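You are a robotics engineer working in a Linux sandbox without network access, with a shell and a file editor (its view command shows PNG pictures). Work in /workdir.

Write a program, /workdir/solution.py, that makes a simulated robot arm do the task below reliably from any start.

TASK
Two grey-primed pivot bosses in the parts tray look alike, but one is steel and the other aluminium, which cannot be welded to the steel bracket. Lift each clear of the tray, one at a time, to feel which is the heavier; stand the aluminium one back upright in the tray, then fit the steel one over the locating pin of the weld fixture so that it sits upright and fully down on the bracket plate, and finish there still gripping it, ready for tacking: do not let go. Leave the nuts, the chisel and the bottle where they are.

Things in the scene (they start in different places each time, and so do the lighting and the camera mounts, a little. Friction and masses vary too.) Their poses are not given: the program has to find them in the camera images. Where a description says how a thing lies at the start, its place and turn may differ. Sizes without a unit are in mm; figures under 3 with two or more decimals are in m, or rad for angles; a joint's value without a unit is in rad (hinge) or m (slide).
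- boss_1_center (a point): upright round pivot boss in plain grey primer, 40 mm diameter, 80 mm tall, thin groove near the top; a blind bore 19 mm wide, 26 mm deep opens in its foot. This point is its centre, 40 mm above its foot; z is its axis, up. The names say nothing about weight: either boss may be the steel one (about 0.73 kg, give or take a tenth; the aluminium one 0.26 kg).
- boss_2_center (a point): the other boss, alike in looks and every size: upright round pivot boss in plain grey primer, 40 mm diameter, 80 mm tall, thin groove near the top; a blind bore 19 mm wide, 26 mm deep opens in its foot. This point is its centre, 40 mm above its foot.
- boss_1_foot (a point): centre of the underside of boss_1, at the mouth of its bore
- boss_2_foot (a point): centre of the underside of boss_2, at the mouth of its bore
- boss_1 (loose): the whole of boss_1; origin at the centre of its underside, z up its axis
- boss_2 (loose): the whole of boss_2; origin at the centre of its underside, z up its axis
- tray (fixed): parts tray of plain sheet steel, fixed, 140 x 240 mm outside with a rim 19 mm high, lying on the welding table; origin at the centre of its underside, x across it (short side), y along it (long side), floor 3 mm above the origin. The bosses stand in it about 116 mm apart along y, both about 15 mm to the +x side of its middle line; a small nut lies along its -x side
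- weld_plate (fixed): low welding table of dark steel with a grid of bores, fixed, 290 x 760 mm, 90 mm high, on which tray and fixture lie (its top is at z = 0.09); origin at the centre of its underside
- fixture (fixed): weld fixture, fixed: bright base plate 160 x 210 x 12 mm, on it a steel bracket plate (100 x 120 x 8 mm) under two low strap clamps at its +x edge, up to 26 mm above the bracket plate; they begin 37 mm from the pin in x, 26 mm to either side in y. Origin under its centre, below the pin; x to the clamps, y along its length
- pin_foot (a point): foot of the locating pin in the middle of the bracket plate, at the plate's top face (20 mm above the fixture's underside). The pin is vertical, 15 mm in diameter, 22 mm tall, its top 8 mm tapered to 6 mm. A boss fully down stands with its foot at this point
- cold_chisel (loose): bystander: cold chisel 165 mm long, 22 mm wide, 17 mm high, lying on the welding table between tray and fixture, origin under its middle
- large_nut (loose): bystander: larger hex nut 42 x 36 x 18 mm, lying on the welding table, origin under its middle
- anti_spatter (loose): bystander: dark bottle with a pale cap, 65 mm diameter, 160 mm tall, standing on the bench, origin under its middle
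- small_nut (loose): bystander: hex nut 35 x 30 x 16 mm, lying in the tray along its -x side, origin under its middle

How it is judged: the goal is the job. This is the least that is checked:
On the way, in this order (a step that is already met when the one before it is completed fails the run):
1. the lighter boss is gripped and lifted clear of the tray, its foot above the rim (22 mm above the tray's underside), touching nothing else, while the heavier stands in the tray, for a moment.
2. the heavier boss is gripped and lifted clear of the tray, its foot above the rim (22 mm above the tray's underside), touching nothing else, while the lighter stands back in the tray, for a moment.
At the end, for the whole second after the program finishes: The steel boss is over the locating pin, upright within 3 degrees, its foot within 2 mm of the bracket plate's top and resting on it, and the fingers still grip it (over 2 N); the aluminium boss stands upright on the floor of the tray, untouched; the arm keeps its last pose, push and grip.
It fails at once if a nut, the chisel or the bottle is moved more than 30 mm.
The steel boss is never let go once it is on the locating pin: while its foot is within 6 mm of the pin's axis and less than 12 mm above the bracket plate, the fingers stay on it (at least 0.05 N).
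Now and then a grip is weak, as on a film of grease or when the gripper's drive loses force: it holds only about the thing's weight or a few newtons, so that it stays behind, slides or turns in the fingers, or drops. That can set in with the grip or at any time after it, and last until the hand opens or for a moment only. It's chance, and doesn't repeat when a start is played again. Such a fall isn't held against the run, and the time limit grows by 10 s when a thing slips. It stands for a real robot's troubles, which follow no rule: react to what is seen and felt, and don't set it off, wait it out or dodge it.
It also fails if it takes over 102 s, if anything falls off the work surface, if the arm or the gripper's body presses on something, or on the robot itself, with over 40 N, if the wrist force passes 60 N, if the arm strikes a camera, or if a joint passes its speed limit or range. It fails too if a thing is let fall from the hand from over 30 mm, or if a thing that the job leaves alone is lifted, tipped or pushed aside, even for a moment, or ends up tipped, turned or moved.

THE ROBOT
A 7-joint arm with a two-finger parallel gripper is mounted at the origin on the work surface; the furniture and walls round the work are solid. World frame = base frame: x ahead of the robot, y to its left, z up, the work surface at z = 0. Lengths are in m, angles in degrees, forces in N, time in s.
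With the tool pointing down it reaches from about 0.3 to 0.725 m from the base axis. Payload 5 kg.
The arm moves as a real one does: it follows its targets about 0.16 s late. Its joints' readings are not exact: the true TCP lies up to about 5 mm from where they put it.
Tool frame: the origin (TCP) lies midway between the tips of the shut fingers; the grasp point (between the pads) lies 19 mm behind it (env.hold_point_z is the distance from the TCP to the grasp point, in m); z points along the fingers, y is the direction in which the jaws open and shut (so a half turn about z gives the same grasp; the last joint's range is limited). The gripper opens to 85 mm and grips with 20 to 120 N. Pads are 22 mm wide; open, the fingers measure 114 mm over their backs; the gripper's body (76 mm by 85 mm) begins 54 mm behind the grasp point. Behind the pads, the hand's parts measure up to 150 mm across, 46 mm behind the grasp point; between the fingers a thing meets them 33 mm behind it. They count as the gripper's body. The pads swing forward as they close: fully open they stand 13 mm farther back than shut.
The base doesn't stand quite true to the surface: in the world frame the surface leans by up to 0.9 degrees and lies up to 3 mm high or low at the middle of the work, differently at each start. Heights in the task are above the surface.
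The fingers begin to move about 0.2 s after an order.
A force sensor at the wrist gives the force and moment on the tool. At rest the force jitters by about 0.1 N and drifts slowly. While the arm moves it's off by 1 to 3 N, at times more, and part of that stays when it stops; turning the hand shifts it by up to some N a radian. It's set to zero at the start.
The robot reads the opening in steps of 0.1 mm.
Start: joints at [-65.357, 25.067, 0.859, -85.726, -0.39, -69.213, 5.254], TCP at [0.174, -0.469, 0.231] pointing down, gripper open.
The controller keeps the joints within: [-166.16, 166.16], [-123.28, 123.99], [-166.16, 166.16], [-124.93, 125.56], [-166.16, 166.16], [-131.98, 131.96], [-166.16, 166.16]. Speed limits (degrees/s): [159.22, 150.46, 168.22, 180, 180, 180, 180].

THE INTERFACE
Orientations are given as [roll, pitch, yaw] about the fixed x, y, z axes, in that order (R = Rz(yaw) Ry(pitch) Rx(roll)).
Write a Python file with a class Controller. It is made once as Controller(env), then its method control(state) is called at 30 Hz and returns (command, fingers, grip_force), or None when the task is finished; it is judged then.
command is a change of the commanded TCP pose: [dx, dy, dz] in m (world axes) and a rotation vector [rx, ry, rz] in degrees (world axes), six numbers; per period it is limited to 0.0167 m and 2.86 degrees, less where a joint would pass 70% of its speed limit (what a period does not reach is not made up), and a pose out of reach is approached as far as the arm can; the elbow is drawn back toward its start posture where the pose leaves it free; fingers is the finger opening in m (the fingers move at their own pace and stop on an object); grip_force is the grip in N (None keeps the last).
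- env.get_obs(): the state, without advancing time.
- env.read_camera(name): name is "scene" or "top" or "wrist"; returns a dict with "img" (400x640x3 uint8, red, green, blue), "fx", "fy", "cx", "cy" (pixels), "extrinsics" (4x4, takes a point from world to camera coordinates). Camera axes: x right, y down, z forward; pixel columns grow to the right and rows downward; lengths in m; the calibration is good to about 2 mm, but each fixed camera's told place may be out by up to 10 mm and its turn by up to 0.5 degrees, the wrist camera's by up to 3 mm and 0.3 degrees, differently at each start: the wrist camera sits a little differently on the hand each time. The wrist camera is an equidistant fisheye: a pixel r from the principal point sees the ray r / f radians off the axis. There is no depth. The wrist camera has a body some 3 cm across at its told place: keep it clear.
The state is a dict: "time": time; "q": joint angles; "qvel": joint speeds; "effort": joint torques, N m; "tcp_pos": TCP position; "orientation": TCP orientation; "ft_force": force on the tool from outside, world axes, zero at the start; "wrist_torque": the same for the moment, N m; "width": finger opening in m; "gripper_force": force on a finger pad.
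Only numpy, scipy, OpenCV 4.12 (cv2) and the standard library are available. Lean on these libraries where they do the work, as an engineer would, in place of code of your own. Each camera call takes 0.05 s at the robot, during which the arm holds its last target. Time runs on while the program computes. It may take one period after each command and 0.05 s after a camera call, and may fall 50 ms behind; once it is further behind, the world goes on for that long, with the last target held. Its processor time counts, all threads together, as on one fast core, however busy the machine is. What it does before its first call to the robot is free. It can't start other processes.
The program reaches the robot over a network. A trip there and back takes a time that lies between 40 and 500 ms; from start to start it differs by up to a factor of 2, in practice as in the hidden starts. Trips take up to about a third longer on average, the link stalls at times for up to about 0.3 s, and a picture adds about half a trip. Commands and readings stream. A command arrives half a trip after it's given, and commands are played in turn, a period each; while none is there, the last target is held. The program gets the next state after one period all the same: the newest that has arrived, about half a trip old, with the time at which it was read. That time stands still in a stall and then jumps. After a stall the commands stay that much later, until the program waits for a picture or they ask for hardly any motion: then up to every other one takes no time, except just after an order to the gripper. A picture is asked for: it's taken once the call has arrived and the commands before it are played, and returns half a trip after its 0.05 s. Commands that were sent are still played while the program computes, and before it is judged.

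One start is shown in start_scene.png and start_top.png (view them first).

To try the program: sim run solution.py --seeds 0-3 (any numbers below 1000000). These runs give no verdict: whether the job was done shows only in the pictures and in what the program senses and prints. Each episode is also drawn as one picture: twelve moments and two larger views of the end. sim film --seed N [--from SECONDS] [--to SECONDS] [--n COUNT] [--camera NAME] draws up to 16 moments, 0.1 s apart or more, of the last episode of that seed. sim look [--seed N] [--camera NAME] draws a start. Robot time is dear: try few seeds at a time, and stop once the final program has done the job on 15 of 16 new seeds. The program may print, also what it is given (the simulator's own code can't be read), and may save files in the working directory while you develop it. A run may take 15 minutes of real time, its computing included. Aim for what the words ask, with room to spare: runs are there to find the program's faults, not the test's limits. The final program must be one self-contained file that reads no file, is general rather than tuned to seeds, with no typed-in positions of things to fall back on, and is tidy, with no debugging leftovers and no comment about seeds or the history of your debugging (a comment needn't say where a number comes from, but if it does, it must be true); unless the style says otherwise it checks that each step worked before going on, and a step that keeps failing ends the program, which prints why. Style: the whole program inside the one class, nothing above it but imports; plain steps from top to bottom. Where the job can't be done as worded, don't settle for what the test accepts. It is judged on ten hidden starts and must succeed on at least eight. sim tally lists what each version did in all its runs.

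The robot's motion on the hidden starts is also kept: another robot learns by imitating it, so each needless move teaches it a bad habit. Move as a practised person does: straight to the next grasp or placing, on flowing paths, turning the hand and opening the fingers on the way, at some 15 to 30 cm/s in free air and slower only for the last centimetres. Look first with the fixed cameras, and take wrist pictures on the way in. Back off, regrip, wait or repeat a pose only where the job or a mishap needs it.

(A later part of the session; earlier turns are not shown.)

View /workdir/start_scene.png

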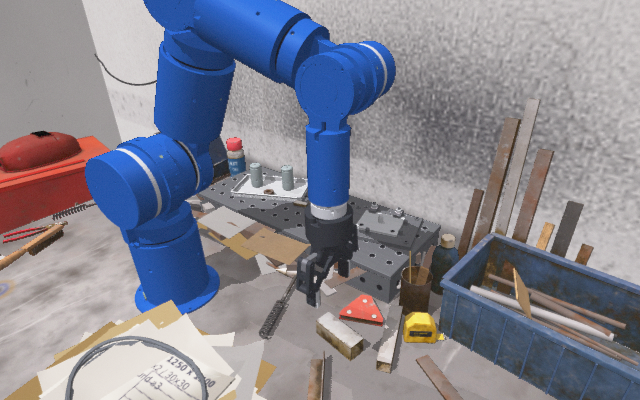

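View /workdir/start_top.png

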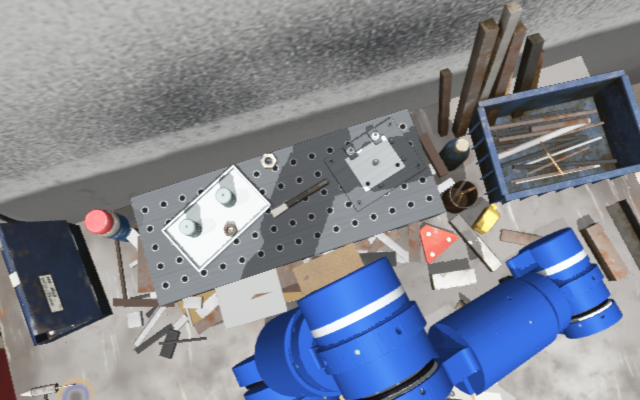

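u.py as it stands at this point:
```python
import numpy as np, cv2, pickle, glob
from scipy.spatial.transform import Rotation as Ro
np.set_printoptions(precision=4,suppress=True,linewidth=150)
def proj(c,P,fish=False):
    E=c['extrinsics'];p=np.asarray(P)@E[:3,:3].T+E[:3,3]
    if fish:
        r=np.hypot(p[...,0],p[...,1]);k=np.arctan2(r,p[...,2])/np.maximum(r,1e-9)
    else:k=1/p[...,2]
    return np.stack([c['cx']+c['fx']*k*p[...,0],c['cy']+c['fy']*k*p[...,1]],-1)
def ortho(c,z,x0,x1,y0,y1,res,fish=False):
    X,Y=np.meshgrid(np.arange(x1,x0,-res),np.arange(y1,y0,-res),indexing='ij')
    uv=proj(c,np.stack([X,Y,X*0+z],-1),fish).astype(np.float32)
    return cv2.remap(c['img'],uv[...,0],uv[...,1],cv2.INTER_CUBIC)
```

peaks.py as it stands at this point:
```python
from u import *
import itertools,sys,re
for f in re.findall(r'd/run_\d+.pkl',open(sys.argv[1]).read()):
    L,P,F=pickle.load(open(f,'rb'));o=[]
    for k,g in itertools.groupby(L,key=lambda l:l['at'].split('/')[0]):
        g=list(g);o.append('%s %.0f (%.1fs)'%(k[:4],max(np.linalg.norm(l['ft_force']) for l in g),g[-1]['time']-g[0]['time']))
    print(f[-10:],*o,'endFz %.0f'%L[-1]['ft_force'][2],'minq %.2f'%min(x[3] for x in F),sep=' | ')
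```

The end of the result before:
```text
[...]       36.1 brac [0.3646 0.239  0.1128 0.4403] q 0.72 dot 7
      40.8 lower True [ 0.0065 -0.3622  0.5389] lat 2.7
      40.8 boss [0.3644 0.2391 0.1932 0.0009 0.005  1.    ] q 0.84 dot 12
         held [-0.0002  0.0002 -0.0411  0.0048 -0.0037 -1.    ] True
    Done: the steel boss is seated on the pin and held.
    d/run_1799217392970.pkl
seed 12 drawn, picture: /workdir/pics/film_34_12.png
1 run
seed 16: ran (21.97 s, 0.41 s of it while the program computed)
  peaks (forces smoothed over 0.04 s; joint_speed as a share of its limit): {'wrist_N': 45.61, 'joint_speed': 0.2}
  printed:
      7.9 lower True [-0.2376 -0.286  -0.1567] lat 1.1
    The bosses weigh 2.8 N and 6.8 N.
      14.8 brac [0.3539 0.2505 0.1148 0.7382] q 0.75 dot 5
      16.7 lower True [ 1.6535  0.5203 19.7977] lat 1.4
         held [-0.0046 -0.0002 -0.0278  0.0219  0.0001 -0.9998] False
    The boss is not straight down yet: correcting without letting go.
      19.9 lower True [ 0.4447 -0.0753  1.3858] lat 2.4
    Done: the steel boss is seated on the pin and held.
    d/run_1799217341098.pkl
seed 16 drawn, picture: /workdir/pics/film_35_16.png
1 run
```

```bash
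cd /workdir; for s in $(seq 140 199); do f=$(sim look --seed $s --camera top | sed 's/picture: //'); mv $f looks/$s.png; done
cat > t8.py <<'E'
from u import *
from solution import Controller
o=pickle.load(open(sorted(glob.glob('d/start*'))[0],'rb'))
class Env:
    def read_camera(s,n):return dict(o[n],img=s.im)
e=Env();I=[]
for f in sorted(glob.glob('looks/1*'))[40:]:
    c=Controller(e);c.state=o['st'];e.im=cv2.imread(f)[...,::-1].copy();c.survey();w=c.look('top');im=e.im.copy()
    for p in np.vstack([c.project(w,c.boss_outline(w,b[None])[0][0]) for b in c.bosses]+[c.project(w,c.bracket_outline(w,c.fixture[None])[0][0])]):im[int(p[1]+.5),int(p[0]+.5)]=(255,0,0)
    I.append(im[110:290,130:450])
cv2.imwrite('m.png',np.vstack([np.hstack(I[i:i+6]) for i in range(0,60,6)])[...,::-1])
E
python3 t8.py; sed -n 1,330p solution.py
```

View /workdir/m.png

```text
import cv2
import numpy as np
from scipy import ndimage
from scipy.optimize import least_squares
from scipy.spatial.transform import Rotation


class Controller:
    """Weighs two look-alike bosses and fits the steel one over the fixture's pin.

    Steps are generators that yield one command per control period.
    A boss pose is six numbers: the centre of its top face and its axis, foot to top.
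    """

    PERIOD = 1 / 30
    UP = np.array([0.0, 0.0, 1.0])
    TABLE_Z, FLOOR_Z, BRACKET_Z = 0.09, 0.093, 0.11
    RADIUS, LENGTH = 0.0198, 0.080
    TOP_CHAMFER, FOOT_CHAMFER, DOT = 0.003, 0.002, 0.0028
    PIN_HEIGHT = 0.022
    GRIP_DEPTH = 0.043      # TCP below the top of a gripped boss
    HOVER = 0.025           # TCP above the top of a boss on the way in and out
    LIFT = 0.032            # the rim stands 19 mm above the tray's floor
    OPEN, SHUT, GRIP = 0.070, 0.020, 20.0
    FAST, BRISK, SLOW, CREEP = 0.27, 0.18, 0.11, 0.0025
    TRIES = 4

    def __init__(self, env):
        cv2.setNumThreads(1)
        self.env = env
        self.opening = self.OPEN
        self.state, self.history = None, []
        self.target = self.turn = None      # commanded TCP place and rotation
        self.mount = None                   # hand frame to wrist camera frame
        self.bosses = self.fixture = None   # two boss poses; pin foot and bracket yaw
        self.held = None                    # pose of the gripped boss in the hand frame
        self.grip_place = self.depth = None  # TCP when the fingers shut, and how far below the boss's top
        self.tare = self.hanging = self.weight = None
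        self.steps = self.job()

    def control(self, state):
        self.state = state
        self.history.append(state)
        try:
            return next(self.steps), self.opening, self.GRIP
        except StopIteration:
            print("Done: the steel boss is seated on the pin and held.")
        except RuntimeError as reason:
            print("Stopped:", reason)
        return None

    # ------------------------------------------------------------------ the job

    def job(self):
        self.survey()
        rough = self.bosses[0][:2].copy()
        first = yield from self.pick(0)
        # The top camera is off by about the same amount for everything it saw.
        for pose in (self.bosses[1], self.fixture):
            pose[:2] += self.bosses[0][:2] - rough
        yield from self.put_back(0)
        second = yield from self.pick(1)
        print(f"The bosses weigh {first:.1f} N and {second:.1f} N.")
        if max(first, second) < 1.4 * min(first, second):
            yield from self.put_back(1)
            raise RuntimeError("the weights are too alike to tell steel from aluminium")
        steel = int(second > first)
        if steel == 0:
            yield from self.put_back(1)
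            yield from self.pick(0)
        for _ in range(self.TRIES):
            if (yield from self.carry(steel)) and (yield from self.seat(steel)):
                return
            if self.held is None:
                yield from self.pick(steel)
        raise RuntimeError("the steel boss could not be seated on the pin")

    def survey(self):
        """Find the tray, the bosses and the pin roughly with the top camera."""
        self.target = self.state["tcp_pos"].copy()
        self.turn = Rotation.from_euler("xyz", self.state["orientation"], degrees=True)
        hand = np.eye(4)
        hand[:3, :3], hand[:3, 3] = self.turn.as_matrix(), self.target
        self.mount = self.env.read_camera("wrist")["extrinsics"] @ hand
        view = self.look("top")
        tray, self.fixture = self.find_plates(view, tray=(0.14, 0.24), bracket=(0.10, 0.12))
        self.bosses = []
        for y in (-0.058, 0.058):
            tops = self.grid([0, y, self.FLOOR_Z + self.LENGTH - tray[2]],
                             self.span(0.03, 0.002), self.span(0.018, 0.002), [0])
            tops = tray[:3] + Rotation.from_euler("z", tray[3]).apply(tops)
            self.bosses.append(self.search(view, self.boss_outline, self.upright(tops), 0.7))
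        self.bosses.sort(key=lambda boss: np.linalg.norm(boss[:3] - self.target))

    def pick(self, i):
        """Grip boss i and lift it clear with a sound grip; returns its weight."""
        for _ in range(self.TRIES):
            yield from self.approach(i)
            yield from self.close_on(i)
            if self.gripping():
                yield from self.glide([(self.grip_place + self.LIFT * self.UP, self.SLOW)], blend=0.35)
                yield from self.pause(0.15)
                firm = self.check_hold(self.look("wrist"))
                yield from self.pause(0.2)
                self.hanging = self.force(6)
                self.weight = self.tare - self.hanging[2]
                if firm and self.weight > 1.2:
                    return self.weight
            print("The grip did not hold: standing the boss down to grip it again.")
            yield from self.set_down(i, self.bosses[i][:3] - self.LENGTH * self.UP)
        raise RuntimeError("a boss keeps slipping out of the grip")

    def approach(self, i):
        """Come over boss i with open fingers and fix its place with the wrist camera."""
        for _ in range(self.TRIES):
            guess = self.bosses[i][:3]
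            hover = guess + self.HOVER * self.UP
            yield from self.glide(self.route(hover), self.facing(hover))
            view = self.look("wrist")
            tops = self.grid(guess, self.span(0.03, 0.002), self.span(0.03, 0.002), self.span(0.008, 0.008))
            pose, quality = self.locate_boss(view, self.upright(tops))
            if quality > 0.55 and pose[5] > np.cos(np.radians(8)):
                self.bosses[i] = pose
                return
            yield from self.find_again(i)
        raise RuntimeError("the wrist camera does not show the boss standing upright")

    def find_again(self, i):
        """Look from higher up for a boss that is not where it was expected."""
        guess = np.r_[self.bosses[i][:2], self.TABLE_Z + self.LENGTH + 0.008]
        yield from self.glide(self.route(guess + 0.08 * self.UP), self.facing(guess))
        view = self.look("wrist")
        tops = self.grid(guess, self.span(0.12, 0.003), self.span(0.12, 0.003), self.span(0.01, 0.01))
        tops = tops[np.linalg.norm(tops - self.bosses[1 - i][:3], axis=1) > 0.035]
        pose, quality = self.locate_boss(view, self.upright(tops))
        if quality < 0.55:
            raise RuntimeError("a boss has fallen over or is out of sight")
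        self.bosses[i] = pose

    def close_on(self, i):
        """Go down round boss i and shut the fingers, taring the force sensor on the way."""
        top = self.bosses[i][:3]
        yield from self.glide([(top + 0.005 * self.UP, self.SLOW),
                               (top - self.GRIP_DEPTH * self.UP, self.SLOW)], blend=0.35)
        self.opening = self.SHUT
        yield from self.pause(0.15)
        # The pads swing forward as they close: ease up so that they do not ram the boss down.
        yield from self.glide([(self.target + 0.002 * self.UP, 0.012)], blend=0.1)
        self.tare = self.force(6)[2]
        yield from self.pause(1.5, until=lambda: self.state["gripper_force"] > 0.6 * self.GRIP)
        self.depth = top[2] - self.state["tcp_pos"][2]
        self.held = np.array([0, 0, -self.depth, 0, 0, -1])
        self.grip_place = np.r_[self.target[:2], self.state["tcp_pos"][2]]

    def put_back(self, i):
        """Stand boss i back where it was lifted from, and look at it if that did not feel right."""
        touched = yield from self.lower(self.grip_place, max(0, self.depth + self.held[2] - 0.001))
        as_expected = touched and abs(self.target[2] - self.grip_place[2]) < 0.004
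        yield from self.release()
        if not as_expected:
            yield from self.approach(i)

    def set_down(self, i, spot):
        """Stand a boss that has shifted in the fingers upright with its foot at spot."""
        if self.gripping():
            tilt = self.righting()
            turn = tilt * self.turn
            goal = spot - turn.apply(self.foot_in_hand())
            if self.target[2] - goal[2] > 0.002 or tilt.magnitude() > 0.05:
                above = np.r_[goal[:2], max(self.target[2], goal[2] + 0.006)]
                yield from self.glide([(above, self.SLOW)], turn)
                yield from self.lower(goal, 0.002, top_speed=0.04)
        self.bosses[i] = np.r_[spot + self.LENGTH * self.UP, self.UP]
        yield from self.release()

    def release(self):
        self.opening, self.held = self.OPEN, None
        yield from self.pause(1.5, until=lambda: self.state["width"] > 0.043)

    def carry(self, i):
        """Bring boss i to just short of the pin, where one picture shows both; False on a mishap."""
        pin = self.fixture[:3]
        turn = self.facing(pin)
        foot = turn.apply(self.foot_in_hand())
        heading = np.r_[(pin - self.target)[:2], 0]
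        distance = np.linalg.norm(heading)
        heading = heading / distance if distance > 0.025 else turn.apply([1, 0, 0])
        stop = pin - 0.04 * heading - turn.apply([0.015, 0, 0]) + 0.058 * self.UP - foot
        rise = np.r_[self.target[:2], stop[2]] + heading * min(0.02, distance / 10)
        path = [(rise, self.BRISK)]
        other = self.bosses[1 - i][:3]
        ahead = (other - self.target) @ heading
        if 0 < ahead < distance:
            rise[2] = other[2] + 0.022 - foot[2]
            path.append((rise + heading * (ahead + 0.02), self.FAST))
        yield from self.glide(path + [(stop, self.FAST)], turn)
        view = self.look("wrist")
        firm = self.check_hold(view)
        if not self.gripping():
            yield from self.recover_drop(i)
            return False
        self.locate_pin(view)
        if not firm:
            print("The boss has shifted in the fingers: standing it beside the pin to grip it again.")
            yield from self.set_down(i, self.beside_pin())
        return firm

    def recover_drop(self, i):
        """Open the hand and find boss i near the place where it was last held."""
        print("The boss was dropped: looking for it.")
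        self.bosses[i][:3] = next(s["tcp_pos"] for s in reversed(self.history) if s["width"] > 0.037)
        yield from self.release()
        yield from self.find_again(i)

    def beside_pin(self):
        """The nearer of the two free spots on the bracket plate."""
        along = Rotation.from_euler("z", self.fixture[3]).apply([0, 0.038, 0])
        return self.fixture[:3] + along * np.copysign(1, along @ (self.target - self.fixture[:3]))

    def seat(self, i):
        """Lower boss i over the pin and press it on the plate; False if it has to be lined up anew."""
        seated = self.fixture[:3] - self.turn.apply(self.foot_in_hand())
        above = seated + (self.PIN_HEIGHT + 0.006) * self.UP
        yield from self.glide([(above + 0.012 * self.UP, self.BRISK), (above, self.SLOW / 2)], blend=0.4)
        self.hanging = self.force(15)
        # A boss that looks deeper in the hand than it was gripped may reach the plate that much sooner.
        margin = 0.004 + max(0, 0.001 - self.held[2] - self.depth)
        for _ in range(self.TRIES):
            yield from self.lower(seated, margin, top_speed=0.035)
            depth_before = self.held[2]
            view = self.look("wrist")
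            self.check_hold(view)
            if not self.gripping():
                yield from self.recover_drop(i)
                return False
            foot = view["hand"][:3] @ np.r_[self.foot_in_hand(), 1] - self.fixture[:3]
            if np.hypot(*foot[:2]) > 0.009:
                print("The boss missed the pin: lifting it off to line it up again.")
                yield from self.glide([(self.target + (0.035 - foot[2]) * self.UP, self.SLOW)])
                return False
            tilt = self.righting()
            if foot[2] < 0.0045 and tilt.magnitude() < np.radians(3) and abs(self.held[2] - depth_before) < 0.004:
                yield from self.press()
                return True
            print("The boss is not straight down yet: correcting without letting go.")
            turn = tilt * self.turn
            seated = self.fixture[:3] - turn.apply(self.foot_in_hand())
            yield from self.glide([(np.r_[seated[:2], self.target[2] + 0.001], self.SLOW / 5)], turn)
        raise RuntimeError("the boss sticks on the pin")

    def lower(self, goal, margin, top_speed=0.07):
        """Go down towards the TCP place goal, creeping from margin above it; True once the boss rests."""
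        speed = self.CREEP
        while self.target[2] > goal[2] - 0.007 and self.gripping():
            load = self.force(2) - self.hanging
            if load[2] > 4:
                yield self.step(max(0.0005, self.state["tcp_pos"][2] - 0.0011 - self.target[2]) * self.UP)
                return True
            if self.state["time"] == self.history[-3]["time"]:
                yield np.zeros(6)
                continue
            speed = min(self.CREEP + 4 * max(0, self.target[2] - goal[2] - margin), speed + 0.01, top_speed)
            sideways = np.r_[load[:2], 0]
            give = 5e-4 * sideways * max(0, 1 - 2 / (np.linalg.norm(sideways) + 1e-9))
            yield self.step((give - speed * self.UP) * self.PERIOD)
        return False

    def press(self):
        """Settle on a steady push that keeps the boss on the plate."""
        calm = 0
        for _ in range(150):
            push = self.force(3)[2] - self.hanging[2] - self.weight
            rise = 0.0012 * (int(push > 35) - int(push < 0))
            calm = 0 if rise else calm + 1
            if calm > 8 and abs(self.force(3)[2] - self.force(9)[2]) < 0.7:
                break
            yield self.step(rise * self.PERIOD * self.UP)
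        if push < -self.weight / 2 or self.state["gripper_force"] < 2:
            raise RuntimeError("the boss is on the pin but is not held firmly on the plate")

    # ------------------------------------------------------------------ moving and feeling

    def step(self, shift, rotvec=(0.0, 0.0, 0.0)):
        self.target = self.target + shift
        self.turn = Rotation.from_rotvec(rotvec) * self.turn
        return np.r_[shift, np.degrees(rotvec)]

    def pause(self, seconds, until=lambda: False):
        for _ in range(round(seconds / self.PERIOD)):
            if until():
                return
            yield np.zeros(6)

    def glide(self, path, turn=None, blend=0.5):
        """Follow (point, speed) legs with rounded corners, turning on the way; brake if the boss drops."""
        points = np.array([self.target] + [point for point, _ in path])
        spans = np.linalg.norm(np.diff(points, axis=0), axis=1) / [speed for _, speed in path]
        swing = np.zeros(3) if turn is None else (turn * self.turn.inv()).as_rotvec()
        spans = (spans + 1e-3) * max(1, np.linalg.norm(swing) / (spans.sum() + 1e-3))
        times = np.r_[0, np.cumsum(spans)]
        ticks = np.arange(0, times[-1] + self.PERIOD, self.PERIOD)
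        track = np.c_[points, np.outer(times / times[-1], swing)]
        window = np.hanning(round(blend / self.PERIOD) + 2)[1:-1]
        moves = [np.convolve(np.diff(np.interp(ticks, times, column)), window / window.sum()) for column in track.T]
        pace = 1.0
        for move in np.transpose(moves):
            if self.held is not None and not self.gripping():
                pace -= 0.15
                if pace < 0:
                    return
            yield self.step(pace * move[:3], pace * move[3:])

    def route(self, goal):
        """Legs to goal: up out of a grip first, or on a long way a shallow bow clear of clutter and base."""
        legs = []
        if self.target[2] < goal[2] - 0.01:
            legs = [(np.r_[self.target[:2], goal[2]], self.BRISK)]
        elif np.linalg.norm(goal - self.target) > 0.2:
            middle = (self.target + goal)[:2] / 2
            bow = np.r_[middle * max(0, 0.38 / np.linalg.norm(middle) - 1), 0.04]
            legs = [(self.target + u * (goal - self.target) + 4 * u * (1 - u) * bow, self.FAST)
                    for u in np.linspace(0, 1, 10)[1:-1]]
        return legs + [(goal, self.FAST)]

    @staticmethod
    def facing(point):
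        """The hand pointing down, its camera on the side away from the base."""
        return Rotation.from_euler("xyz", [np.pi, 0, np.arctan2(point[1], point[0])])

    def force(self, count):
```

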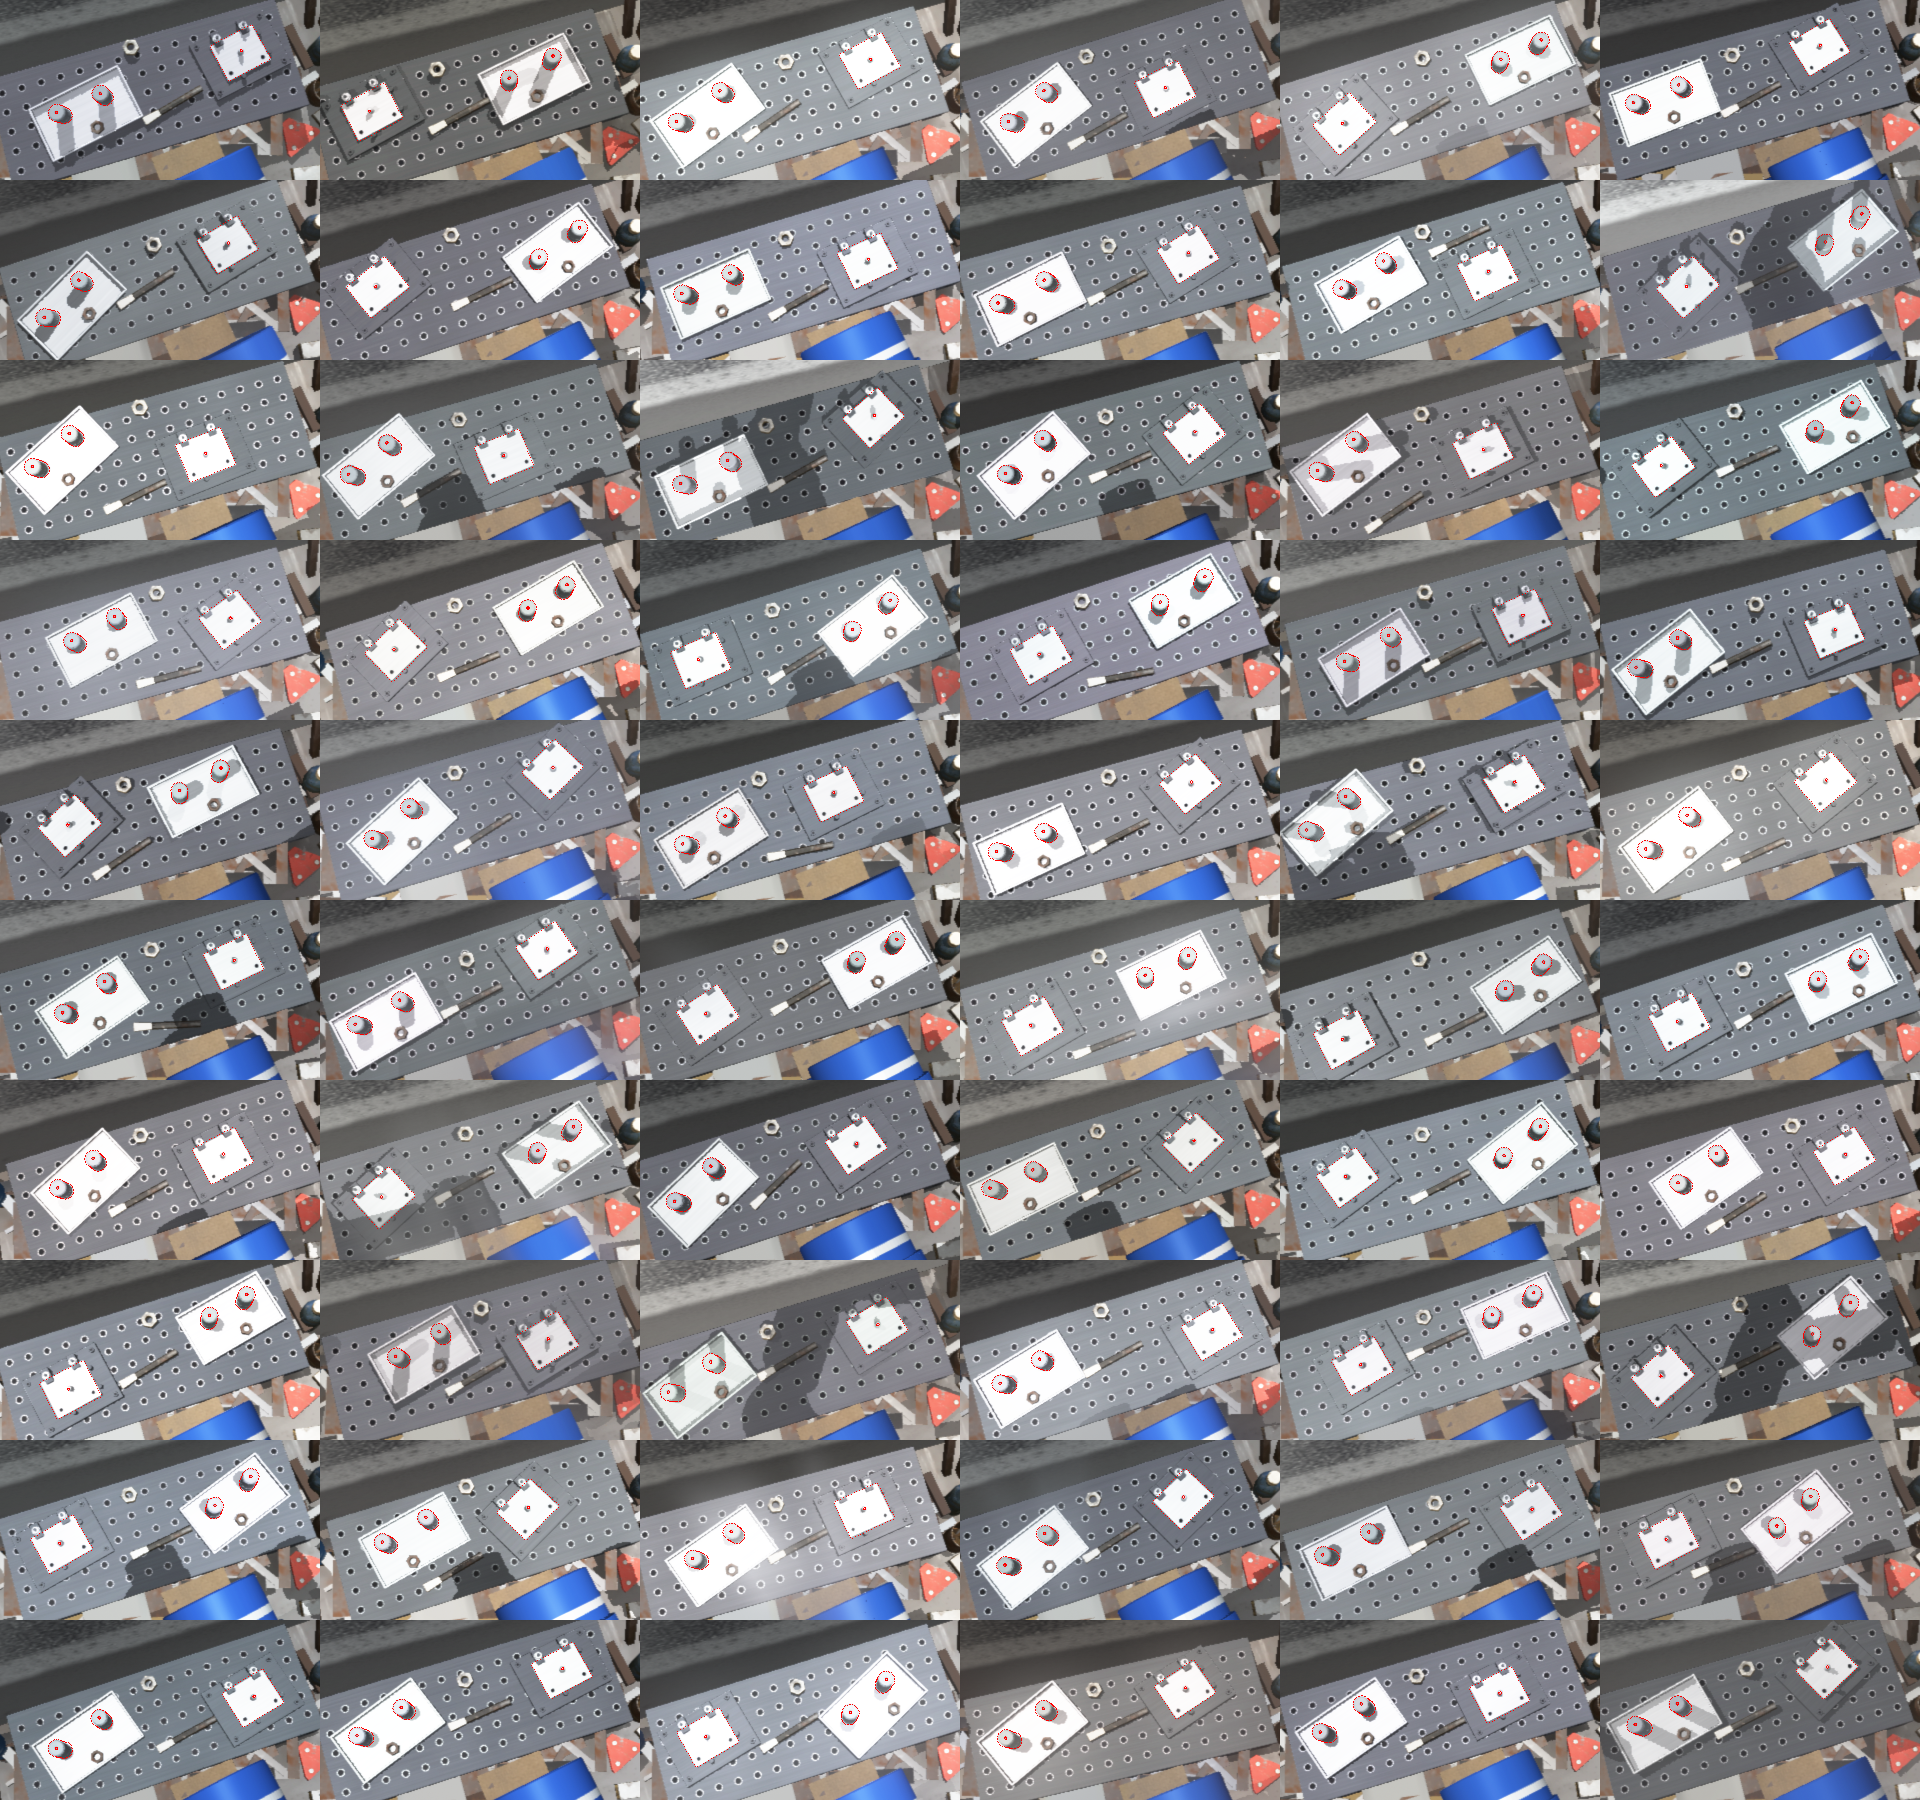

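```bash
cd /workdir; python3 - <<'E'
s=open('solution.py').read()
def R(a,b):
    global s
    assert s.count(a)==1,a
    s=s.replace(a,b)
R("""        view = self.look("wrist")
        firm = self.check_hold(view)
        if not self.gripping():
            yield from self.recover_drop(i)
            return False
""","""        if not self.gripping():
            yield from self.recover_drop(i)
            return False
        view = self.look("wrist")
        firm = self.check_hold(view)
""")
R("        self.opening = self.OPEN\n        self.state","        self.opening, self.grip = self.OPEN, self.GRIP\n        self.state")
R("self.opening, self.GRIP\n","self.opening, self.grip\n")
R('''keeps the boss on the plate."""''','''keeps the boss on the plate, squeezing harder if the grip fades."""''')
R("""        for _ in range(150):
""","""        for _ in range(150):
            if self.state["gripper_force"] < self.GRIP / 2:
                self.grip = 3 * self.GRIP
""")
a=s.index("        self.target = self.turn = None");b=s.index("        self.steps =")
s=s[:a]+'''        self.target = self.turn = None       # commanded TCP place and rotation
        self.mount = None                    # hand frame to wrist camera frame
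        self.bosses = self.fixture = None    # two boss poses; pin foot and bracket yaw
        self.held = None                     # pose of the gripped boss in the hand frame
        self.grip_place = self.depth = None  # TCP when the fingers shut; how far below the boss's top
        self.tare = self.hanging = None      # upward force with the hand empty; force with the boss aloft
        self.weight = None
'''+s[b:]
open('solution.py','w').write(s)
E
(cat solution.py wrap.txt; cat <<'E'
class Emu(Logged):
    def press(s):
        s.grip=60.; yield from super().press()
Controller=Emu
E
) > dev2.py; sim run dev2.py --seeds 7 > o.log; grep -v ' boss \[\|held \[.*True' o.log; python3 peaks.py o.log
```

```text
seed 7: ran (24.2 s, 0.42 s of it while the program computed)
  peaks (forces smoothed over 0.04 s; joint_speed as a share of its limit): {'wrist_N': 23.26, 'joint_speed': 0.2}
  printed:
      8.9 lower True [-1.1538 -1.3047 -0.4016] lat 1.1
    The bosses weigh 2.4 N and 7.1 N.
      16.5 brac [ 0.534  -0.1267  0.113   0.629 ] q 0.74 dot 12
      19.7 lower True [-0.4838 -0.376   2.4151] lat 2.1
    Done: the steel boss is seated on the pin and held.
    d/run_1799217860373.pkl
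seed 7 drawn, picture: /workdir/pics/film_36_7.png
1 run
860373.pkl | pick 4 (7.3s) | put_ 24 (2.0s) | pick 12 (4.7s) | carr 9 (2.4s) | seat 10 (6.1s) |  10 (0.0s) | endFz 9 | minq 0.74
```

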